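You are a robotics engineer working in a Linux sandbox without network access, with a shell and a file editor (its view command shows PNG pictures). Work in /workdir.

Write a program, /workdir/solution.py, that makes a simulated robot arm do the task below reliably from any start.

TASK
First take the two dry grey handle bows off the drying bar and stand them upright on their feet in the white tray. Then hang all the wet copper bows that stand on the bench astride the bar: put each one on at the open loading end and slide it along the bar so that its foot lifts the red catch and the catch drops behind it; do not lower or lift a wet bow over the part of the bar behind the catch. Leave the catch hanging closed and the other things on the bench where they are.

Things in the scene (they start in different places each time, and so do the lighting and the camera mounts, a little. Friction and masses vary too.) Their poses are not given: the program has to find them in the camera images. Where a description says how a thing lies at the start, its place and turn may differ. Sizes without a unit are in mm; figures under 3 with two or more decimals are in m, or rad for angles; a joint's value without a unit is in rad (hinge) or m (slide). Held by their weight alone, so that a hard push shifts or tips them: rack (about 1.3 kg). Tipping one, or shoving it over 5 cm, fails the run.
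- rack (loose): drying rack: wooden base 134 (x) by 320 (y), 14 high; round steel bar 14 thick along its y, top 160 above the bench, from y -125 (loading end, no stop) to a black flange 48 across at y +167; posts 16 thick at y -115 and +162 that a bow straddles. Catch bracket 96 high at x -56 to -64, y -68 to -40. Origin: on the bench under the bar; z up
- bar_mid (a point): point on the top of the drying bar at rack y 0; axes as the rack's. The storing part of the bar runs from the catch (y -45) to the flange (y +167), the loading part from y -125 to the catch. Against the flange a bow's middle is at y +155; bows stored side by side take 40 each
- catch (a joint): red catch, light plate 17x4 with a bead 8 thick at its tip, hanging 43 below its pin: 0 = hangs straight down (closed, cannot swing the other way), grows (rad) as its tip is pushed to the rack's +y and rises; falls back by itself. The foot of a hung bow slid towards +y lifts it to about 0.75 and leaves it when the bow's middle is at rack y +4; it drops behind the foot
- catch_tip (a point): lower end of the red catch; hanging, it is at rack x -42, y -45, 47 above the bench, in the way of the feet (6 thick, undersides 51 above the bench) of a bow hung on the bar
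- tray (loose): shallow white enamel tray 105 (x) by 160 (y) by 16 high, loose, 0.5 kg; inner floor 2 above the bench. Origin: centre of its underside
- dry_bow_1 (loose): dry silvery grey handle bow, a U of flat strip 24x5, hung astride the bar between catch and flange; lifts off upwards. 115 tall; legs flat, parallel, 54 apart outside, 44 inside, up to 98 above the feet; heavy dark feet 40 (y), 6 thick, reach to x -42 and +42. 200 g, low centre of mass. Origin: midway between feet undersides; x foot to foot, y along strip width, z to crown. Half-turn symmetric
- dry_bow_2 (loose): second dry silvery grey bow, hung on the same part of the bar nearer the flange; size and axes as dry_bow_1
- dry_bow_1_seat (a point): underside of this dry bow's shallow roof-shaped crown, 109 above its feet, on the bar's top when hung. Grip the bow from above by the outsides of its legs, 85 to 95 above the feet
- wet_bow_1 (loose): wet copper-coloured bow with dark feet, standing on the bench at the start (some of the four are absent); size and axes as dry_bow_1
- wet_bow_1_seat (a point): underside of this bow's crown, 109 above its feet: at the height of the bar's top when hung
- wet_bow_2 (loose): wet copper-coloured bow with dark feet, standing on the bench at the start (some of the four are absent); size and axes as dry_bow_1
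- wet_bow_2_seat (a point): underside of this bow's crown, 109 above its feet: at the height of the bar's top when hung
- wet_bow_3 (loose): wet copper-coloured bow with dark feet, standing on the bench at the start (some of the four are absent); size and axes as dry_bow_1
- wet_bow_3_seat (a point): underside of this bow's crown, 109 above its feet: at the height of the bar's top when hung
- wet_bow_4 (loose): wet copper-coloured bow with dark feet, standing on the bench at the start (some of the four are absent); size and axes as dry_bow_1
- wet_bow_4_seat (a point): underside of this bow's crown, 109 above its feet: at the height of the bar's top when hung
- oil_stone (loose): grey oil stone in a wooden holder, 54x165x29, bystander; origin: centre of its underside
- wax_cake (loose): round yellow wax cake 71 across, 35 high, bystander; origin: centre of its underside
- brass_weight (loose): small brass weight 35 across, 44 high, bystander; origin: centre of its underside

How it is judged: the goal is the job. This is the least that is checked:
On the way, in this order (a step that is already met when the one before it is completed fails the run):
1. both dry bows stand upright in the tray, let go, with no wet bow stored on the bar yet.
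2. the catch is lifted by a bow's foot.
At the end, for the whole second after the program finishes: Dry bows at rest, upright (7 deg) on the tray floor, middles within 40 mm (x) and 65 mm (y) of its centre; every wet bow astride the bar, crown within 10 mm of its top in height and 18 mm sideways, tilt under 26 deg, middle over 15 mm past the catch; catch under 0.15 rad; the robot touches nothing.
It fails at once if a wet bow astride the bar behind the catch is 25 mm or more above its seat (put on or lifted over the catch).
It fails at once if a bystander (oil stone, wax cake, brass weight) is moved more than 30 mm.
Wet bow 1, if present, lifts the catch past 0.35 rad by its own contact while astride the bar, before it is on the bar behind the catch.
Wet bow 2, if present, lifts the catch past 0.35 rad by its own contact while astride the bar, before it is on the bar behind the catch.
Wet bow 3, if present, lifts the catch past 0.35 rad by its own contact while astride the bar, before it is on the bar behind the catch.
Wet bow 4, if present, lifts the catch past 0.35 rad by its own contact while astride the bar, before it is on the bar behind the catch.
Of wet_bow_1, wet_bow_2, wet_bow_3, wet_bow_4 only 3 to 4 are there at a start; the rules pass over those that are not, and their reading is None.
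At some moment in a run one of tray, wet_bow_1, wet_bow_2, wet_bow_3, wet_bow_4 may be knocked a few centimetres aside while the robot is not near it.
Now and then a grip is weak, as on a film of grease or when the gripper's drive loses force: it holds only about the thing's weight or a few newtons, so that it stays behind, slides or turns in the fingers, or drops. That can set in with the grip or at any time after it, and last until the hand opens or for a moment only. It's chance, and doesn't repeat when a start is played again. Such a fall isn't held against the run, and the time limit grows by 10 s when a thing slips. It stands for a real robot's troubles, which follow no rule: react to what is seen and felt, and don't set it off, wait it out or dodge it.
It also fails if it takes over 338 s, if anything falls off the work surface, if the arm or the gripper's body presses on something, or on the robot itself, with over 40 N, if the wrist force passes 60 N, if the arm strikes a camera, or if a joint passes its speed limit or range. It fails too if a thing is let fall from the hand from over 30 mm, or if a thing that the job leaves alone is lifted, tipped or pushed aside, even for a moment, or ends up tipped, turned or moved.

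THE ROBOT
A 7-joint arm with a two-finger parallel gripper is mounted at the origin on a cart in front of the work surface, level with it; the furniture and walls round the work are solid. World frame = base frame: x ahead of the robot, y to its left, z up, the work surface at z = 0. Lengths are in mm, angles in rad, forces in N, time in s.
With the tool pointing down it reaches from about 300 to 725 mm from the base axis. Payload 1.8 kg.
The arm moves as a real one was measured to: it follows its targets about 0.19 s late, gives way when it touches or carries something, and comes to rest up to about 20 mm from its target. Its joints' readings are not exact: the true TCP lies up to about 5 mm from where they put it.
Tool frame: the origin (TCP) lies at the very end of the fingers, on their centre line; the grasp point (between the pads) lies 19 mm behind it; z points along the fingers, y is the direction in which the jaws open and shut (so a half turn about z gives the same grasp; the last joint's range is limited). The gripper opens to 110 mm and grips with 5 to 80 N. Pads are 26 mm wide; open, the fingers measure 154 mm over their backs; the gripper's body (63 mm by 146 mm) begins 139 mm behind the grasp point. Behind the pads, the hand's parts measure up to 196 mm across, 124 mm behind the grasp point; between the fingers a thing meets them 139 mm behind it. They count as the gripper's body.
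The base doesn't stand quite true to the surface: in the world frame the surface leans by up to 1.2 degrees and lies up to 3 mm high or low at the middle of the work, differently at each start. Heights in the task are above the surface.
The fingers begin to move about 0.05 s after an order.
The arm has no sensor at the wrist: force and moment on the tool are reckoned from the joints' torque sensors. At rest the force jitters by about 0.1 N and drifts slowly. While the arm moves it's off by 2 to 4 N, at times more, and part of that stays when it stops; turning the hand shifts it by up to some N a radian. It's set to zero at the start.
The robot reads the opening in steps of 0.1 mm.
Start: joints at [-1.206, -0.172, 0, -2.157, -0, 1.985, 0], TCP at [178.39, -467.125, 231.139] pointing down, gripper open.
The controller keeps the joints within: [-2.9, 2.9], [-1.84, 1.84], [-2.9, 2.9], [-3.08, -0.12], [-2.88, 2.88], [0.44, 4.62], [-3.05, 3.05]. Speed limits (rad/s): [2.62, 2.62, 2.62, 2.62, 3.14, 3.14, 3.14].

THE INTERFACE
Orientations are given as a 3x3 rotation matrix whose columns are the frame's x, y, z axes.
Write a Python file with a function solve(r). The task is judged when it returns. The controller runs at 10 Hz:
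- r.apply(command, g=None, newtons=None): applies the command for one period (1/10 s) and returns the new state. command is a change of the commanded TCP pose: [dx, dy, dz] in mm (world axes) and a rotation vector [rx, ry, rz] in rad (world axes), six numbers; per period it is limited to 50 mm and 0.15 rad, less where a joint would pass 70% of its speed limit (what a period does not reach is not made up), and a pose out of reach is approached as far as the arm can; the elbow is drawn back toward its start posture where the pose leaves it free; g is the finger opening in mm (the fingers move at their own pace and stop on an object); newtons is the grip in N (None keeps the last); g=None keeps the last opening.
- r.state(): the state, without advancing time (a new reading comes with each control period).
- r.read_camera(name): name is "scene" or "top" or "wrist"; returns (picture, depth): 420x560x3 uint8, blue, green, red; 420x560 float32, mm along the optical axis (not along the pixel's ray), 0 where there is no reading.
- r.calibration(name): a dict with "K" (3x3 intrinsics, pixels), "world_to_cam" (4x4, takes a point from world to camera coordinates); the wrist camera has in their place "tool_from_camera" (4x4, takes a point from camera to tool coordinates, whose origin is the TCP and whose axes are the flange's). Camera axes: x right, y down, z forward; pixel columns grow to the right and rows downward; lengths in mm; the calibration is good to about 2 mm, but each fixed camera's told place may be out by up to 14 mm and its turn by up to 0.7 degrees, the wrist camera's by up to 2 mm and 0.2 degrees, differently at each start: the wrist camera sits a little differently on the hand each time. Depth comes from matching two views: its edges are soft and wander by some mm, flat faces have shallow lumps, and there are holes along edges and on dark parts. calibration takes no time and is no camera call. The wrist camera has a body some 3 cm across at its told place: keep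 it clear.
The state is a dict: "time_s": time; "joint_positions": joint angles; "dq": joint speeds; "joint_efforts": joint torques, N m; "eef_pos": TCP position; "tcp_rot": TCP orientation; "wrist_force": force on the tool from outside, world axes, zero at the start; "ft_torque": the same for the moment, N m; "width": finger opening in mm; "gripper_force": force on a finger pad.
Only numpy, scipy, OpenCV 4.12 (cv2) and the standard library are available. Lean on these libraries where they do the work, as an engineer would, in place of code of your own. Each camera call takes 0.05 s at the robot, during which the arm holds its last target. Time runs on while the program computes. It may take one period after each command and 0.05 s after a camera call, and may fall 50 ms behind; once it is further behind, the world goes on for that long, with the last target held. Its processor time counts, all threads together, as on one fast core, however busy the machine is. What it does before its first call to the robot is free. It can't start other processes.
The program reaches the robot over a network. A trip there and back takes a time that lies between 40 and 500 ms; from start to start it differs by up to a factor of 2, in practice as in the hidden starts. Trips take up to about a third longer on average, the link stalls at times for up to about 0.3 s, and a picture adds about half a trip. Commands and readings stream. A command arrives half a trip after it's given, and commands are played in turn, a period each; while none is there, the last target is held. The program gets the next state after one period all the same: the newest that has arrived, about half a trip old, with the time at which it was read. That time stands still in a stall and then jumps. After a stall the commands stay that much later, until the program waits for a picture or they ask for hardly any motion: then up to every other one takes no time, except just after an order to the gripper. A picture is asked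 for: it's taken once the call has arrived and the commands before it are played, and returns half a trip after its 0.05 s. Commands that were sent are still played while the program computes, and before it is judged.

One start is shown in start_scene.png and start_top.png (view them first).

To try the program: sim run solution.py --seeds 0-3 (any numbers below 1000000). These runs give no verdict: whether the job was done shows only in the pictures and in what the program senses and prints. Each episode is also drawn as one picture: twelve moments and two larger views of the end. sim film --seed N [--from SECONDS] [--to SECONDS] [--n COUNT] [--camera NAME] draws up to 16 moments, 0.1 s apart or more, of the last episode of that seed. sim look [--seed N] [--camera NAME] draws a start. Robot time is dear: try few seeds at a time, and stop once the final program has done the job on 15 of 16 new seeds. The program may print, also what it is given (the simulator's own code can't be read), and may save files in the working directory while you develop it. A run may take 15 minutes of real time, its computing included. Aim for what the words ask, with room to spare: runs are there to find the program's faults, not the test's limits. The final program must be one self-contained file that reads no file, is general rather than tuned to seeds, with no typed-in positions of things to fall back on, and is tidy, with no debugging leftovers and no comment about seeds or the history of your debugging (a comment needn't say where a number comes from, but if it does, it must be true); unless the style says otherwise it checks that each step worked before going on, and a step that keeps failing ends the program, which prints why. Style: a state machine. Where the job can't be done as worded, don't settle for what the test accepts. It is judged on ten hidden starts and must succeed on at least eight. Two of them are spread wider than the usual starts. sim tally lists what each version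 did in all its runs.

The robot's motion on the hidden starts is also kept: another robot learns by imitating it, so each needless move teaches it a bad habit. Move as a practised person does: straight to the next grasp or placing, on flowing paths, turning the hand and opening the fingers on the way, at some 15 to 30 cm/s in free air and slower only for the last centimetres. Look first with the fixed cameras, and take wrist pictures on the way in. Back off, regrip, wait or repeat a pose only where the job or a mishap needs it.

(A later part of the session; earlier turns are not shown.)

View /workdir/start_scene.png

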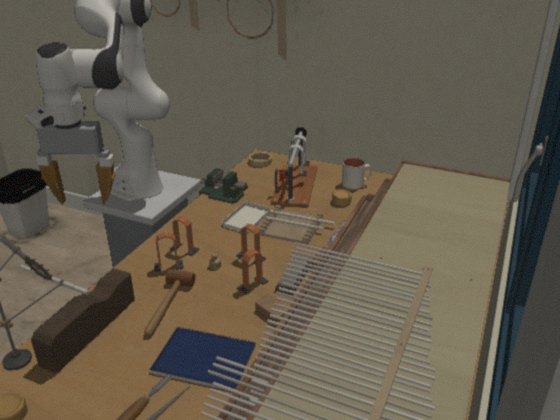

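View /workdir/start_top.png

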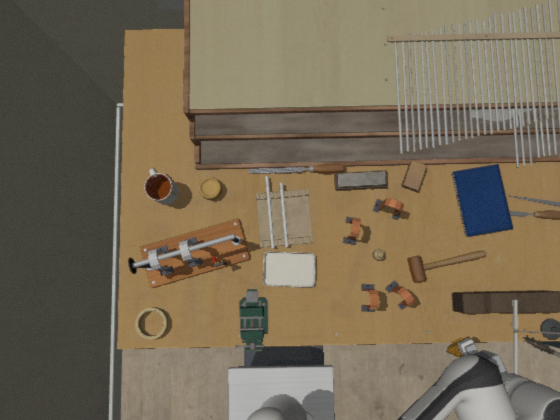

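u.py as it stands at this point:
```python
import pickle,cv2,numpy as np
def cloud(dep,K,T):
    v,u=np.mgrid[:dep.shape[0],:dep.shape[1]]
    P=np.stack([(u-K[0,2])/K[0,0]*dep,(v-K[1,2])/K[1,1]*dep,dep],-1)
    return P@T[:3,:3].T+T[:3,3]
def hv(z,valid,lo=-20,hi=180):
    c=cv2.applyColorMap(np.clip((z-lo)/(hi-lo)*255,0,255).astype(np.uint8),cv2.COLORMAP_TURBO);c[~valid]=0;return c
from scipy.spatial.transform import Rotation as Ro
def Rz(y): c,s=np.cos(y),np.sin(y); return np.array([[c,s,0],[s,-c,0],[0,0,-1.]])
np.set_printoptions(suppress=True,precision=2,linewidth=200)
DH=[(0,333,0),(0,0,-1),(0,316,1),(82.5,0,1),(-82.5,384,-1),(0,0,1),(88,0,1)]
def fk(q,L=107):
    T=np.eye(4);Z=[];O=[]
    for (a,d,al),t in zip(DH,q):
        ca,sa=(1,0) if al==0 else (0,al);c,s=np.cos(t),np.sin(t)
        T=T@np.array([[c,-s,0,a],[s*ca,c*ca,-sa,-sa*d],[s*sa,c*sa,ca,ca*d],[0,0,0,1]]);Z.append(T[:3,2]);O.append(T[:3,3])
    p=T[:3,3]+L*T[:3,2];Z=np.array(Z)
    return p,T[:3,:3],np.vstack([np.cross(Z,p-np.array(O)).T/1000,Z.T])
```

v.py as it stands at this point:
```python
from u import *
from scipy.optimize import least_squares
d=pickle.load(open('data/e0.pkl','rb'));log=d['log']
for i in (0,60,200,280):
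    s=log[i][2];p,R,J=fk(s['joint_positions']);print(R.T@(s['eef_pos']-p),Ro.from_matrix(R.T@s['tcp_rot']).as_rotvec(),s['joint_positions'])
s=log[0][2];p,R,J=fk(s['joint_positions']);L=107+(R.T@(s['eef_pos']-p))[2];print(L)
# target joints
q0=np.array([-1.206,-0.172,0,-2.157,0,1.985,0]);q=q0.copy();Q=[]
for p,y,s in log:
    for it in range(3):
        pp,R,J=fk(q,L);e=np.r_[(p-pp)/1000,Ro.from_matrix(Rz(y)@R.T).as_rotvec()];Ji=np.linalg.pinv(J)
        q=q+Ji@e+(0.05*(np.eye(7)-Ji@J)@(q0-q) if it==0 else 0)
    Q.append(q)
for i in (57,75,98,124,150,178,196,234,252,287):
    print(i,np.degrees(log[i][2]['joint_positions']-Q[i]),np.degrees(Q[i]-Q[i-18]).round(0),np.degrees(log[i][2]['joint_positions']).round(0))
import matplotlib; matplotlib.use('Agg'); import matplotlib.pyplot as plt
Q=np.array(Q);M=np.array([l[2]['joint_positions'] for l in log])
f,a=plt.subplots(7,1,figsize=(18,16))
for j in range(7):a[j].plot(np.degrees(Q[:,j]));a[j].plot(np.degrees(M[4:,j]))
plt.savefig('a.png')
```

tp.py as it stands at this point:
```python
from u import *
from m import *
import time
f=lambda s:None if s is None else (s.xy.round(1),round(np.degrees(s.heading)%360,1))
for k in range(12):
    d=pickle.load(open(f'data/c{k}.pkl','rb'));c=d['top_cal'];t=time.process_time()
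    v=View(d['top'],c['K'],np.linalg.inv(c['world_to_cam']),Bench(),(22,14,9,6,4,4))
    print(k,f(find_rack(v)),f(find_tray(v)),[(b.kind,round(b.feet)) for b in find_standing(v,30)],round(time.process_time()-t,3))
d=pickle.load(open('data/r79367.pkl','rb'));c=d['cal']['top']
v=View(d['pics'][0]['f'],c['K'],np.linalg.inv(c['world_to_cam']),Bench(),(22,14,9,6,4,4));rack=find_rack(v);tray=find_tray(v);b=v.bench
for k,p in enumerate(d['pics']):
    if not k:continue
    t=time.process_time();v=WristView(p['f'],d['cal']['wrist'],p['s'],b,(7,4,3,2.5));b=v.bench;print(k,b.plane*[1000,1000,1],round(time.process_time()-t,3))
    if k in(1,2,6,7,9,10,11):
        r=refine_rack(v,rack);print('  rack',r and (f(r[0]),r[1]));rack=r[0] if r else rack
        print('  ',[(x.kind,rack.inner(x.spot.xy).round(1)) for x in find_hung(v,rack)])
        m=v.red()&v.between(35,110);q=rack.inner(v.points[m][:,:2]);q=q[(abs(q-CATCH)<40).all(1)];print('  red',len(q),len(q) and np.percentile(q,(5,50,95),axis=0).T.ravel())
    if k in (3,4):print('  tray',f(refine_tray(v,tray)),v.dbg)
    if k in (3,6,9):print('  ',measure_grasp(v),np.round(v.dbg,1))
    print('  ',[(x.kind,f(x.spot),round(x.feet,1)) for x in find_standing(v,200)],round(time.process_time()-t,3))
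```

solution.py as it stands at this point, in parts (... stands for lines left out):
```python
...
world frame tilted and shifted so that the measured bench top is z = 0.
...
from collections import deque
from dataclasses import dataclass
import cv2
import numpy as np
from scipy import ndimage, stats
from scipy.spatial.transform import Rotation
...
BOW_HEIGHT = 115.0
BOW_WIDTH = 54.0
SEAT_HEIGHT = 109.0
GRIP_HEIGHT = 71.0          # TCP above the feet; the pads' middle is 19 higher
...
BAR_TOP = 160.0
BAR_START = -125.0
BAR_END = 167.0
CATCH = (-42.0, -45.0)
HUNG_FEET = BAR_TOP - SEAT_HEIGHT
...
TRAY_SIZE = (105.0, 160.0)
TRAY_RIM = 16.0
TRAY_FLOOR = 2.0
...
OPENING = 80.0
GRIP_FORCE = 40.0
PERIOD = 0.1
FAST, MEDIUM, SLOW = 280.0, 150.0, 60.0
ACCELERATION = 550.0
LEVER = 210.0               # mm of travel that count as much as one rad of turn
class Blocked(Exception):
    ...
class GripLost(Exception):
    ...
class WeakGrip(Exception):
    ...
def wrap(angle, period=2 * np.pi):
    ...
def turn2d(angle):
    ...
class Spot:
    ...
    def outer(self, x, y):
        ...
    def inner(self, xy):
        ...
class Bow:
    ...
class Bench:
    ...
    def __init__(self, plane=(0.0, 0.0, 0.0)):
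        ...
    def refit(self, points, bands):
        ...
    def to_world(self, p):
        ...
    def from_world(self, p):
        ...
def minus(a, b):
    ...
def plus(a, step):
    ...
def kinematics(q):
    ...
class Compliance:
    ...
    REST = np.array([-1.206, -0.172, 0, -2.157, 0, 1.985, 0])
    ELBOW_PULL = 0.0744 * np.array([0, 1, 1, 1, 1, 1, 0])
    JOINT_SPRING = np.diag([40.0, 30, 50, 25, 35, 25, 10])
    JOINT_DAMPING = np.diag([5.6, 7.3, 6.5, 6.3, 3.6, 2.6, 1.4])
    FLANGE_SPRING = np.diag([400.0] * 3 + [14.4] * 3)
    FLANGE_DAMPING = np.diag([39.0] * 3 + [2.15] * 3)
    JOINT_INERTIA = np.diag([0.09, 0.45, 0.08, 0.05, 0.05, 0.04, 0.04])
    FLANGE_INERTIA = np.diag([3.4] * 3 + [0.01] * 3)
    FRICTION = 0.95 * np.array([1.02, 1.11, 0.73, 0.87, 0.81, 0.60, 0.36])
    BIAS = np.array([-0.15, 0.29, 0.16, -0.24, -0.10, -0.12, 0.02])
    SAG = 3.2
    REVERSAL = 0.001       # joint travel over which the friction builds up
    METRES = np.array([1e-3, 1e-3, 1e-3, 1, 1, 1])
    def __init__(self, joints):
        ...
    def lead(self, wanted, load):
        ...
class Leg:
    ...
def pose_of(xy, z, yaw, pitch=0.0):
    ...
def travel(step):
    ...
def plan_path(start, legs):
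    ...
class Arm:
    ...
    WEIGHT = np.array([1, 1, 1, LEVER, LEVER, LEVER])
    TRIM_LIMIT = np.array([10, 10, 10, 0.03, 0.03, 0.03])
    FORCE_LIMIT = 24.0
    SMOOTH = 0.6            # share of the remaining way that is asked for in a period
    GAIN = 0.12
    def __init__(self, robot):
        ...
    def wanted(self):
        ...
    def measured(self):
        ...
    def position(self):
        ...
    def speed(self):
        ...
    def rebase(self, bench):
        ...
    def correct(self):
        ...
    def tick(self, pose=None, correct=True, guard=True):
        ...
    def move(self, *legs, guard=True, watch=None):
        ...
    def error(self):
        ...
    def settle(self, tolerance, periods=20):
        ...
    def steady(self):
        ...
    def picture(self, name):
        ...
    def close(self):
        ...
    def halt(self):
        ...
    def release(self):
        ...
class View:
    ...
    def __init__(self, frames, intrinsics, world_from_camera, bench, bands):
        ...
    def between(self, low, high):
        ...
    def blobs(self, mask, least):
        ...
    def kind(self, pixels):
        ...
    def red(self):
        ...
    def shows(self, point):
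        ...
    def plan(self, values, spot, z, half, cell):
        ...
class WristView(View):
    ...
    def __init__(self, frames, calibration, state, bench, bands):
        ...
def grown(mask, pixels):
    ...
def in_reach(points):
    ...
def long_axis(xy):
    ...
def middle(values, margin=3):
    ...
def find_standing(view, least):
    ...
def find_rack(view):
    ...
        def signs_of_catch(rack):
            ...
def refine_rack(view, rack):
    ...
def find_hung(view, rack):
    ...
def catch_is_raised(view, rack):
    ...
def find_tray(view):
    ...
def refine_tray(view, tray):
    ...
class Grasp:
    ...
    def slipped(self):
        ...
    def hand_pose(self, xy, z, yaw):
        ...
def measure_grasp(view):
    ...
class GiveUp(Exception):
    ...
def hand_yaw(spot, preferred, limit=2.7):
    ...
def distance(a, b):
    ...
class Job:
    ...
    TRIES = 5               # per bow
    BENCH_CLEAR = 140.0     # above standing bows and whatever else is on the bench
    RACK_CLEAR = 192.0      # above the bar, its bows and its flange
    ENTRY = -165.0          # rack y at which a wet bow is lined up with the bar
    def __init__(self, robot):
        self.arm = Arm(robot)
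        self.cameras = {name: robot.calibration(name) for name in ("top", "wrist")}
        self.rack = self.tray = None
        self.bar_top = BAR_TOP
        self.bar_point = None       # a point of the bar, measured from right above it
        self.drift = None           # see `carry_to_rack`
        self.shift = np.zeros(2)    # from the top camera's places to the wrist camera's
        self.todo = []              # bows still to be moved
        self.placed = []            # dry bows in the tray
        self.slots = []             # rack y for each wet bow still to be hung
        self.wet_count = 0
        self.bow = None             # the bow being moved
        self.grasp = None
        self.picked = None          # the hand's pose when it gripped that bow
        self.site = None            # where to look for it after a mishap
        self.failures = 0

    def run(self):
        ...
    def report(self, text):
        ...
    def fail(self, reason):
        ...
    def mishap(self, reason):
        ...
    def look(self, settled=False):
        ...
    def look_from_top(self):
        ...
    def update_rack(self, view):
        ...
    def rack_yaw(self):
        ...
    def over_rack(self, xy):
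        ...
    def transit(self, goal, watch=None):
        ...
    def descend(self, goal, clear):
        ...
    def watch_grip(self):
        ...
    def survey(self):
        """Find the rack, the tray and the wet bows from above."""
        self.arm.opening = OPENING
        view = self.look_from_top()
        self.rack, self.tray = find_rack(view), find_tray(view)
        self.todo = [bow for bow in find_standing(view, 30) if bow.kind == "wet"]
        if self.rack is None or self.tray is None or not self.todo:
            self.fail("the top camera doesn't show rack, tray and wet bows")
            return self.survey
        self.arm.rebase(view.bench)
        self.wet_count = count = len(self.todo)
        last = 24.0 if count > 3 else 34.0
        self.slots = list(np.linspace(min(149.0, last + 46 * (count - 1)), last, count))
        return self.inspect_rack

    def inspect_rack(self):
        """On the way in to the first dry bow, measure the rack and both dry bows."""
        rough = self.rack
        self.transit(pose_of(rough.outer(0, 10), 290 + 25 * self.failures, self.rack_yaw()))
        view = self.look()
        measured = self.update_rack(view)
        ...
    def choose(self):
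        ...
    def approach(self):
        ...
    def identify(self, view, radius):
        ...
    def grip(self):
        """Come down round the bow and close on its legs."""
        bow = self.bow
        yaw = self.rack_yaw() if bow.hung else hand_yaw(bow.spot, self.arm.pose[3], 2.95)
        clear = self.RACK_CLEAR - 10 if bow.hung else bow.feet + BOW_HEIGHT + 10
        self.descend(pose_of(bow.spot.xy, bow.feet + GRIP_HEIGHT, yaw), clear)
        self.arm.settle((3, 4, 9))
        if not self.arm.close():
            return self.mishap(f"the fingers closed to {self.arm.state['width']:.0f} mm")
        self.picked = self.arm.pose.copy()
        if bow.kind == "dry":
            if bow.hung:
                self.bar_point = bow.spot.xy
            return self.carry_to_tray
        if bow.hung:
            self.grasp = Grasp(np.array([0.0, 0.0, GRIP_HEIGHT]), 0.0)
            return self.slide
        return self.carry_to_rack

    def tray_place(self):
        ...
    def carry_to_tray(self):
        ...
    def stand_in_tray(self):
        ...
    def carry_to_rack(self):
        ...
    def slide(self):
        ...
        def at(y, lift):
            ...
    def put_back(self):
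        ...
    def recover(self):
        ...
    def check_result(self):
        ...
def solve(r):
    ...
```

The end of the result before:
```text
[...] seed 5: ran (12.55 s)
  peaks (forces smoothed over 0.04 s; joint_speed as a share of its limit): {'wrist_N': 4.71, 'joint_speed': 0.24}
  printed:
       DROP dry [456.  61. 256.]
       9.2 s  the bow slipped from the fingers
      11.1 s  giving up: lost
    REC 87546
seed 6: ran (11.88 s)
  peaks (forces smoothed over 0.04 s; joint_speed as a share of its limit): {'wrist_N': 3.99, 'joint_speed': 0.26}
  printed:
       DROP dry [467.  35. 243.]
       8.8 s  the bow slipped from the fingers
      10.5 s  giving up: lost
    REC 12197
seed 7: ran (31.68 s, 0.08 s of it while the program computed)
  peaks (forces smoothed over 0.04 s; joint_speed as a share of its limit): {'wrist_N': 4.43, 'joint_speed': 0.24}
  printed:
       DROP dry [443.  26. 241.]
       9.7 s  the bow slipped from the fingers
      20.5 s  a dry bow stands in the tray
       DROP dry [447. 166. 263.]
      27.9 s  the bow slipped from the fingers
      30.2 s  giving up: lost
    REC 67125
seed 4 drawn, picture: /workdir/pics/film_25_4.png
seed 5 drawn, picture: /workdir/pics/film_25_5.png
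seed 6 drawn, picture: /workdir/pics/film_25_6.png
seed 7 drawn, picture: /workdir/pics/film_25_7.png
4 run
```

```bash
cd /workdir; cat > v.py <<'E'
from u import *
ims=[]
for n in (67648,87546,12197,67125):
    d=pickle.load(open(f'data/r{n}.pkl','rb'));p=d['pics'][-1];c=d['cal']['wrist'];im,dep=p['f']
    T=np.eye(4);T[:3,:3]=p['s']['tcp_rot'];T[:3,3]=p['s']['eef_pos']
    ims.append(np.hstack([im,hv(cloud(dep,c['K'],T@c['tool_from_camera'])[...,2],dep>0,-15,110)]))
cv2.imwrite('a.png',np.vstack([np.hstack(ims[:2]),np.hstack(ims[2:])]))
E
python3 v.py
```

View /workdir/a.png

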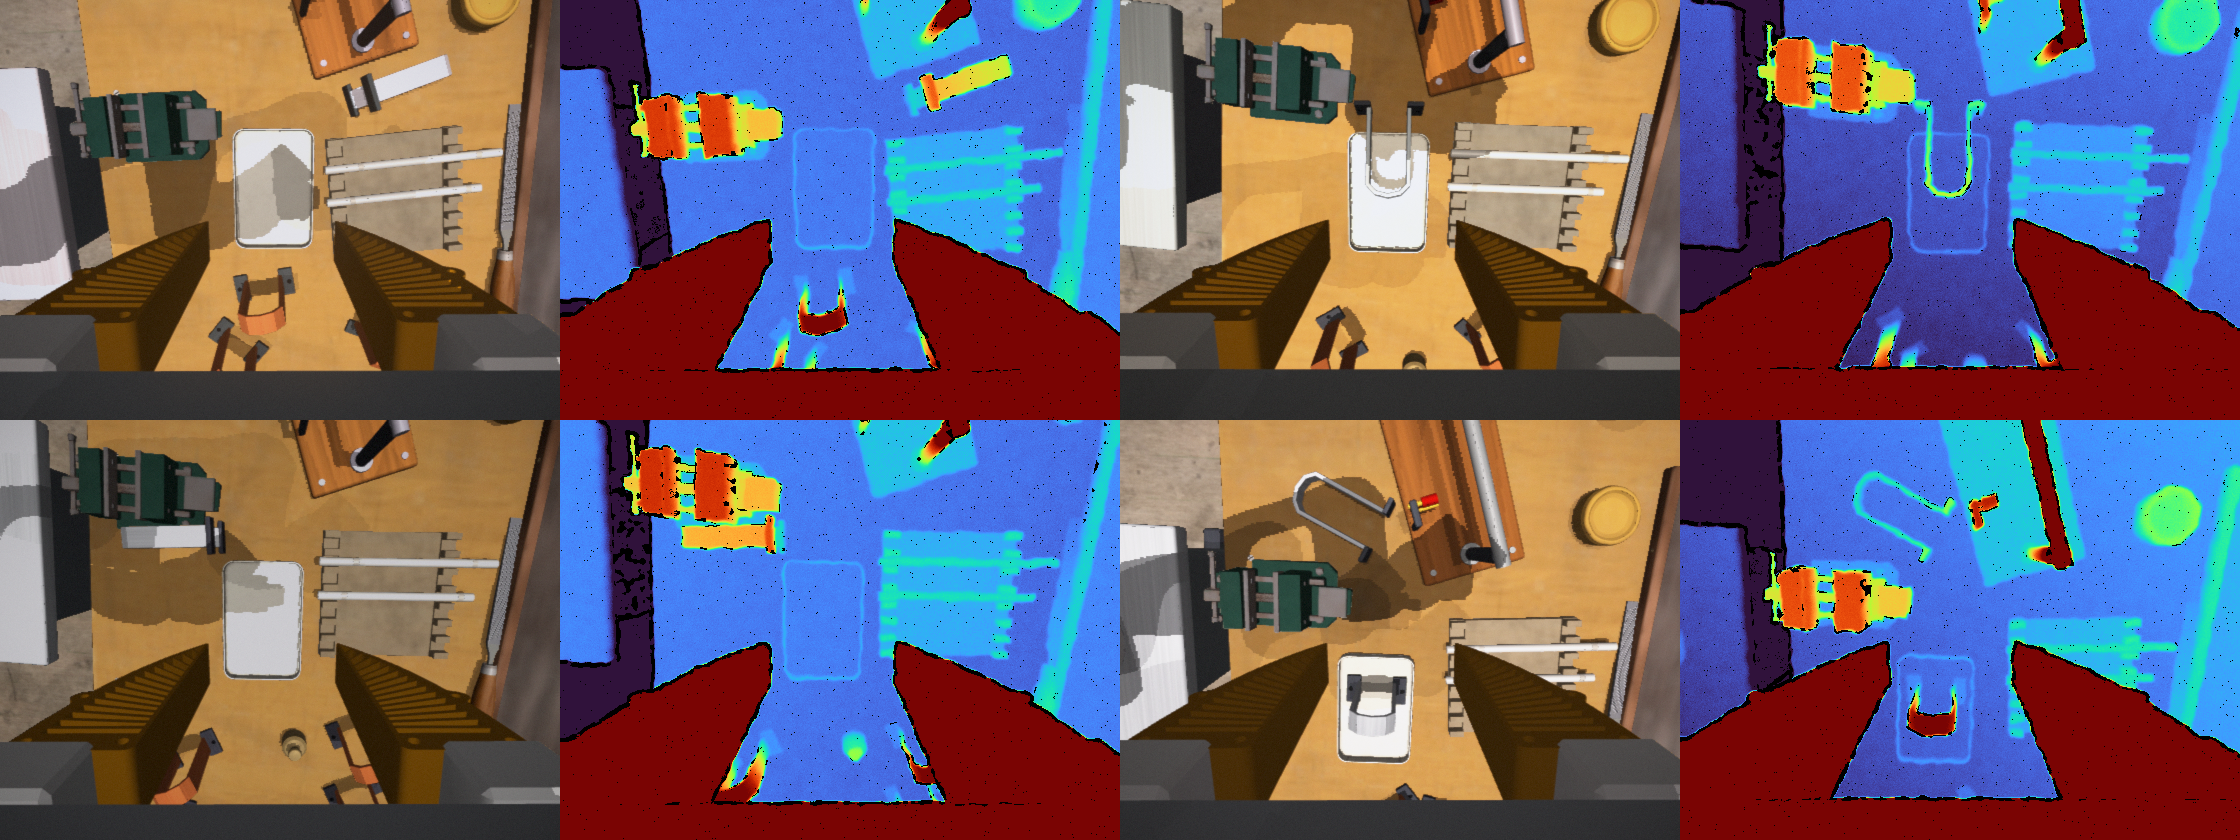

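```bash
cd /workdir; cat > p2b.py <<'E'


class HeightMap:
    """The greatest height seen over each cell of a square of the bench."""

    def __init__(self, centre, half, cell):
        self.corner, self.cell = np.asarray(centre) - half, cell
        self.cells = np.full((int(2 * half / cell),) * 2, -np.inf, np.float32)

    def index(self, xy):
        ij = np.floor((xy - self.corner) / self.cell).astype(int)
        return tuple(np.moveaxis(np.clip(ij, 0, len(self.cells) - 1), -1, 0))

    def places(self):
        return self.corner + self.cell * (np.moveaxis(np.indices(self.cells.shape), 0, -1) + 0.5)

    def draw(self, points):
        """Enter measured points; they replace what their cells held before."""
        index = self.index(points[:, :2])
        self.cells[index] = -np.inf
        np.maximum.at(self.cells, index, points[:, 2])

    def fill(self, spot, half_x, half_y, height):
        inside = np.abs(spot.inner(self.places())) < (half_x, half_y)
        self.cells[inside.all(axis=-1)] = height


@dataclass
class Fallen:
    """A bow that lies down. The spot is at its feet, heading for its crown."""
    spot: Spot
    on_edge: bool           # one leg above the other; otherwise both lie side by side
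    height: float           # of its middle line at the feet
    slope: float            # angle at which that line rises towards the crown


def stroke(*corners):
    """Points 3 mm apart along a polyline."""
    return np.vstack([np.linspace(a, b, int(np.hypot(*np.subtract(a, b)) / 3) + 1)
                      for a, b in zip(corners, corners[1:])])


def mirrored(points):
    return np.vstack([points, points * (-1, 1)])


# What a fallen bow covers and leaves free, seen from above: (weight, points).
FLAT_SHAPE = ((0.6, mirrored(stroke((24.5, 8), (24.5, 96)))),
              (0.25, mirrored(stroke((23, 101), (15, 108), (0, 112)))),
              (0.15, mirrored(stroke((26, 3), (40, 3)))),
              (-0.4, mirrored(stroke((13, 3), (13, 92)))),
              (-0.4, mirrored(stroke((37, 18), (37, 100), (20, 121), (0, 124)))),
              (-0.2, mirrored(stroke((0, -9), (40, -9)))))
EDGE_SHAPE = ((0.7, mirrored(stroke((8, 3), (8, 105)))),
              (0.3, stroke((0, 3), (0, 105))),
              (-0.6, mirrored(stroke((19, 16), (19, 92)))),
              (-0.2, stroke((-8, -8), (8, -8))),
              (-0.2, stroke((-8, 116), (8, 116))))


def match_shape(chart, evidence, shape):
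    """The spots where a shape fits the evidence, best first."""
    size = int(130 / chart.cell)
    best = np.full(evidence.shape, -1, np.float32)
    headings = np.zeros(evidence.shape)
    evidence = cv2.GaussianBlur(evidence.astype(np.float32), (0, 0), 0.8)
    for heading in np.radians(np.arange(0, 360, 4)):
        kernel = np.zeros((2 * size + 1,) * 2, np.float32)
        for weight, points in shape:
            ij = np.round(points @ turn2d(heading - np.pi / 2).T / chart.cell).astype(int) + size
            np.add.at(kernel, tuple(ij.T), weight / len(points))
        score = cv2.filter2D(evidence, -1, kernel, borderType=cv2.BORDER_CONSTANT)
        headings[score > best] = heading
        best = np.maximum(best, score)
    peaks = np.argwhere((best > 0.45) & (best == ndimage.maximum_filter(best, 15)))
    places = chart.places()
    return [(best[i, j], Spot(places[i, j], headings[i, j])) for i, j in peaks]


def find_fallen(view, site, kind):
    """A bow of the given kind that lies near the site."""
    mask = view.between(-10, 112) & ~grown(view.between(112, 500), 6)
    points, hsv = view.points[mask], view.hsv[mask]
    chart = HeightMap(site, 280, 2.5)
    chart.draw(points)
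    heights = np.maximum(chart.cells, 0)
    heights = np.where(np.isinf(chart.cells), ndimage.median_filter(heights, 3), heights)
    ridges = ndimage.white_tophat(heights, 7)
    matches = [(score, spot, False) for score, spot in
               match_shape(chart, np.clip((ridges - 4) / 8, 0, 1), FLAT_SHAPE)]
    matches += [(score, spot, True) for score, spot in
                match_shape(chart, np.clip((heights - 38) / 10, 0, 1), EDGE_SHAPE)]
    print([(round(m[0],2),m[1].xy.round(),round(np.degrees(m[1].heading)),m[2]) for m in matches])
    for _, spot, on_edge in sorted(matches, key=lambda match: -match[0]):
        x, y = spot.inner(points[:, :2]).T
        strip = np.abs(x) < 8 if on_edge else np.abs(np.abs(x) - 24.5) < 4

        def top(start, end):
            seen = points[strip & (y > start) & (y < end), 2]
            return np.percentile(seen, 85) if len(seen) > 5 else np.nan

        near, far = top(20, 40), top(68, 88)
        lit = strip & (y > 20) & (y < 88) & (points[:, 2] > min(near, far) - 5)
        if np.isnan(near + far) or abs(far - near) > 22:
            continue
        hue, saturation, _ = np.percentile(hsv[lit], 30, axis=0)
        print(near,far,hue,saturation,top(-4,10),top(98,112))
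        if not (saturation < 50 if kind == "dry" else saturation > 90 and hue < 15):
            continue
        if on_edge and top(98, 112) - far > top(-4, 10) - near:
            spot, near, far = Spot(spot.outer(0, 108), spot.heading + np.pi), far, near
        rise = (far - near) / 48
        height = near - 30 * rise - (27 if on_edge else 12)
        return Fallen(spot, on_edge, height, np.arctan(rise))
    return None
E
cat p1.py p2.py p2b.py > m.py; cat > tp.py <<'E'
from u import *
from m import *
import time
for n in (67648,87546,12197,67125):
    d=pickle.load(open(f'data/r{n}.pkl','rb'));c=d['cal']['top'];p=d['pics'][-1]
    b=View(d['pics'][0]['f'],c['K'],np.linalg.inv(c['world_to_cam']),Bench(),(22,14,9,6,4,4)).bench
    v=WristView(p['f'],d['cal']['wrist'],p['s'],b,(7,4,3,2.5));t=time.process_time()
    print(find_fallen(v,p['s']['eef_pos'][:2]+(0,50),'dry'),time.process_time()-t)
d=pickle.load(open(f'data/r92615.pkl','rb'))
for p in d['pics']:
    if p['name']=='wrist' and p['tag'] in('approach','inspect_rack','carry_to_rack'):
        v=WristView(p['f'],d['cal']['wrist'],p['s'],Bench((.026,.007,-16)),(7,4,3,2.5));print(p['tag'],[find_fallen(v,p['s']['eef_pos'][:2],k) for k in('wet','dry')])
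E
OMP_NUM_THREADS=1 python3 tp.py | sed 's/np.float..//g; s/array//g'
```

```text
[((0.45), ([551.,  -6.]), 4, False), ((0.46), ([663.,   1.]), 184, False), ((0.48), ([216.,  79.]), 340, True), ((0.59), ([296.,  49.]), 20, True), ((0.59), ([296., 114.]), 340, True), ((0.59), ([396.,  71.]), 156, True), ((0.96), ([558., 104.]), 16, True), ((0.96), ([661., 134.]), 196, True)]
65.64607 57.987843 120.0 8.0 82.14355 51.962746
Fallen(spot=Spot(xy=([558.43, 103.5 ]), heading=(0.2792526803190927)), on_edge=True, height=(43.432465), slope=(-0.158213)) 0.503627849
[((0.89), ([437.,  69.]), 272, False), ((0.5), ([440., -43.]), 92, False), ((0.46), ([440., -16.]), 92, False), ((0.47), ([215.,  94.]), 332, True), ((0.58), ([300.,  52.]), 20, True), ((0.56), ([300., 114.]), 340, True), ((0.57), ([400.,  87.]), 200, True)]
36.396248 49.63124 21.0 8.0 36.634144 50.148003
Fallen(spot=Spot(xy=([437.46,  69.06]), heading=(4.747295565424577)), on_edge=False, height=(16.124378), slope=(0.26904386)) 0.553083244
[((0.49), ([256., 116.]), 292, True), ((0.82), ([281.,  26.]), 4, True), ((0.52), ([298., 114.]), 340, True), ((0.51), ([323., 124.]), 272, True), ((0.51), ([326.,  19.]), 92, True), ((0.46), ([378., 101.]), 272, True), ((0.46), ([383.,  -6.]), 92, True), ((0.82), ([388.,  34.]), 184, True), ((0.53), ([393.,  71.]), 152, True)]
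66.3171 68.49621 120.0 5.0 60.476486 83.26811
Fallen(spot=Spot(xy=([388.39,  33.74]), heading=(3.2114058236695664)), on_edge=True, height=(42.858154), slope=(-0.045366924)) 0.5031913139999997
[((0.51), ([324., 214.]), 332, False), ((0.93), ([421., 166.]), 156, False), ((0.46), ([244.,  59.]), 356, True), ((0.58), ([296.,  49.]), 20, True), ((0.57), ([296., 114.]), 340, True), ((0.46), ([354.,  51.]), 176, True), ((0.46), ([354., 109.]), 184, True), ((0.57), ([394.,  89.]), 204, True)]
27.76818 24.532166 13.0 5.0 36.499886 23.330057
Fallen(spot=Spot(xy=([421.21, 166.42]), heading=(2.722713633111154)), on_edge=False, height=(17.790691), slope=(-0.06731513)) 0.49516538600000004
[((0.49), ([242., 118.]), 336, True), ((0.5), ([247.,  78.]), 20, True), ((0.49), ([262.,  11.]), 88, True), ((0.47), ([270., 121.]), 264, True), ((0.48), ([280.,  41.]), 40, True), ((0.48), ([342.,  78.]), 160, True), ((0.49), ([345., 118.]), 204, True)]
88.34763 89.40671 33.0 40.0 88.98029 62.811707
74.35931 89.61093 75.0 98.0 1.0809435 87.848526
89.08399 88.681854 30.0 39.0 75.95699 88.9827
88.82739 89.53424 25.0 39.0 64.489395 89.358665
89.5289 88.97481 33.0 40.0 88.31512 64.49628
88.65213 88.00178 76.0 101.0 72.67838 53.639603
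89.484985 78.729324 75.0 98.0 86.33446 2.2082431
[((0.49), ([242., 118.]), 336, True), ((0.5), ([247.,  78.]), 20, True), ((0.49), ([262.,  11.]), 88, True), ((0.47), ([270., 121.]), 264, True), ((0.48), ([280.,  41.]), 40, True), ((0.48), ([342.,  78.]), 160, True), ((0.49), ([345., 118.]), 204, True)]
88.34763 89.40671 33.0 40.0 88.98029 62.811707
inspect_rack [None, Fallen(spot=Spot(xy=([247.19,  78.  ]), heading=(0.3490658503988659)), on_edge=True, height=(60.685715), slope=(0.02206047))]
[]
[]
approach [None, None]
[((0.45), ([458., -98.]), 96, False)]
[((0.45), ([458., -98.]), 96, False)]
approach [None, None]
[((0.61), ([294., 111.]), 344, True), ((0.56), ([299.,  48.]), 20, True), ((0.6), ([394.,  78.]), 160, True), ((0.45), ([756., 323.]), 180, True)]
87.37313 82.73645 16.0 24.0 0.87323654 1.0260533
[((0.61), ([294., 111.]), 344, True), ((0.56), ([299.,  48.]), 20, True), ((0.6), ([394.,  78.]), 160, True), ((0.45), ([756., 323.]), 180, True)]
87.37313 82.73645 16.0 24.0 0.87323654 1.0260533
carry_to_rack [None, Fallen(spot=Spot(xy=([648.26, 323.34]), heading=(6.283185307179586)), on_edge=True, height=(52.838524), slope=(0.09629873))]
[]
[]
approach [None, None]
[((0.52), ([297.,  44.]), 24, True), ((0.62), ([297., 114.]), 340, True), ((0.46), ([345.,  51.]), 120, True), ((0.63), ([395.,  81.]), 164, True), ((0.5), ([847., 186.]), 268, True), ((0.53), ([852.,  71.]), 88, True)]
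98.64685 98.74904 12.0 73.0 98.49582 76.302864
97.83567 97.59825 12.0 133.0 88.03842 97.43054
[((0.52), ([297.,  44.]), 24, True), ((0.62), ([297., 114.]), 340, True), ((0.46), ([345.,  51.]), 120, True), ((0.63), ([395.,  81.]), 164, True), ((0.5), ([847., 186.]), 268, True), ((0.53), ([852.,  71.]), 88, True)]
98.64685 98.74904 12.0 73.0 98.49582 76.302864
97.83567 97.59825 12.0 133.0 88.03842 97.43054
89.845375 74.229385 75.0 100.0 88.20028 0.7069957
carry_to_rack [Fallen(spot=Spot(xy=([843.24,  78.29]), heading=(7.819075048934597)), on_edge=True, height=(70.44987), slope=(0.0049461913)), None]
[]
[]
approach [None, None]
[((0.52), ([298.,  48.]), 20, True), ((0.63), ([298., 113.]), 340, True), ((0.47), ([343.,  48.]), 116, True), ((0.65), ([396.,  78.]), 160, True), ((0.52), ([848., 186.]), 268, True), ((0.53), ([853.,  68.]), 88, True)]
98.62971 98.83267 12.0 71.0 98.14949 6.800597
97.853935 97.83363 12.0 132.0 85.91276 97.441765
[((0.52), ([298.,  48.]), 20, True), ((0.63), ([298., 113.]), 340, True), ((0.47), ([343.,  48.]), 116, True), ((0.65), ([396.,  78.]), 160, True), ((0.52), ([848., 186.]), 268, True), ((0.53), ([853.,  68.]), 88, True)]
98.62971 98.83267 12.0 71.0 98.14949 6.800597
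97.853935 97.83363 12.0 132.0 85.91276 97.441765
89.83863 85.194214 75.0 101.0 86.57134 0.4685953
carry_to_rack [Fallen(spot=Spot(xy=([844.3,  77.7]), heading=(7.819075048934597)), on_edge=True, height=(70.820946), slope=(0.00042295453)), None]
[((0.46), ([ 258., -639.]), 4, True), ((0.56), ([ 311., -537.]), 272, True), ((0.56), ([ 316., -644.]), 92, True), ((0.63), ([ 346., -644.]), 84, True), ((0.63), ([ 356., -537.]), 264, True)]
86.39457 94.866806 13.0 96.0 84.57785 93.28028
[((0.46), ([ 258., -639.]), 4, True), ((0.56), ([ 311., -537.]), 272, True), ((0.56), ([ 316., -644.]), 92, True), ((0.63), ([ 346., -644.]), 84, True), ((0.63), ([ 356., -537.]), 264, True)]
86.39457 94.866806 13.0 96.0 84.57785 93.28028
94.92126 86.46694 13.0 96.0 93.695854 84.552025
85.87487 95.167854 13.0 96.0 84.1409 94.30138
95.18596 85.71717 13.0 96.0 94.32111 84.138535
approach [Fallen(spot=Spot(xy=([ 357.28, -536.85]), heading=(4.60766922526503)), on_edge=True, height=(73.16196), slope=(-0.1747055)), None]
[((0.51), ([297.,  49.]), 20, True), ((0.63), ([297., 111.]), 344, True), ((0.48), ([345.,  51.]), 120, True), ((0.66), ([395.,  81.]), 164, True), ((0.54), ([847., 184.]), 268, True), ((0.55), ([852.,  76.]), 88, True)]
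98.447205 98.39473 12.0 73.0 98.397575 7.041358
97.60455 97.42107 12.0 132.0 87.021866 97.273674
[((0.51), ([297.,  49.]), 20, True), ((0.63), ([297., 111.]), 344, True), ((0.48), ([345.,  51.]), 120, True), ((0.66), ([395.,  81.]), 164, True), ((0.54), ([847., 184.]), 268, True), ((0.55), ([852.,  76.]), 88, True)]
98.447205 98.39473 12.0 73.0 98.397575 7.041358
97.60455 97.42107 12.0 132.0 87.021866 97.273674
89.66605 77.00667 75.0 100.0 85.87935 0.72846144
carry_to_rack [Fallen(spot=Spot(xy=([843.7 ,  75.89]), heading=(7.819075048934597)), on_edge=True, height=(70.30639), slope=(0.0038226258)), None]
```

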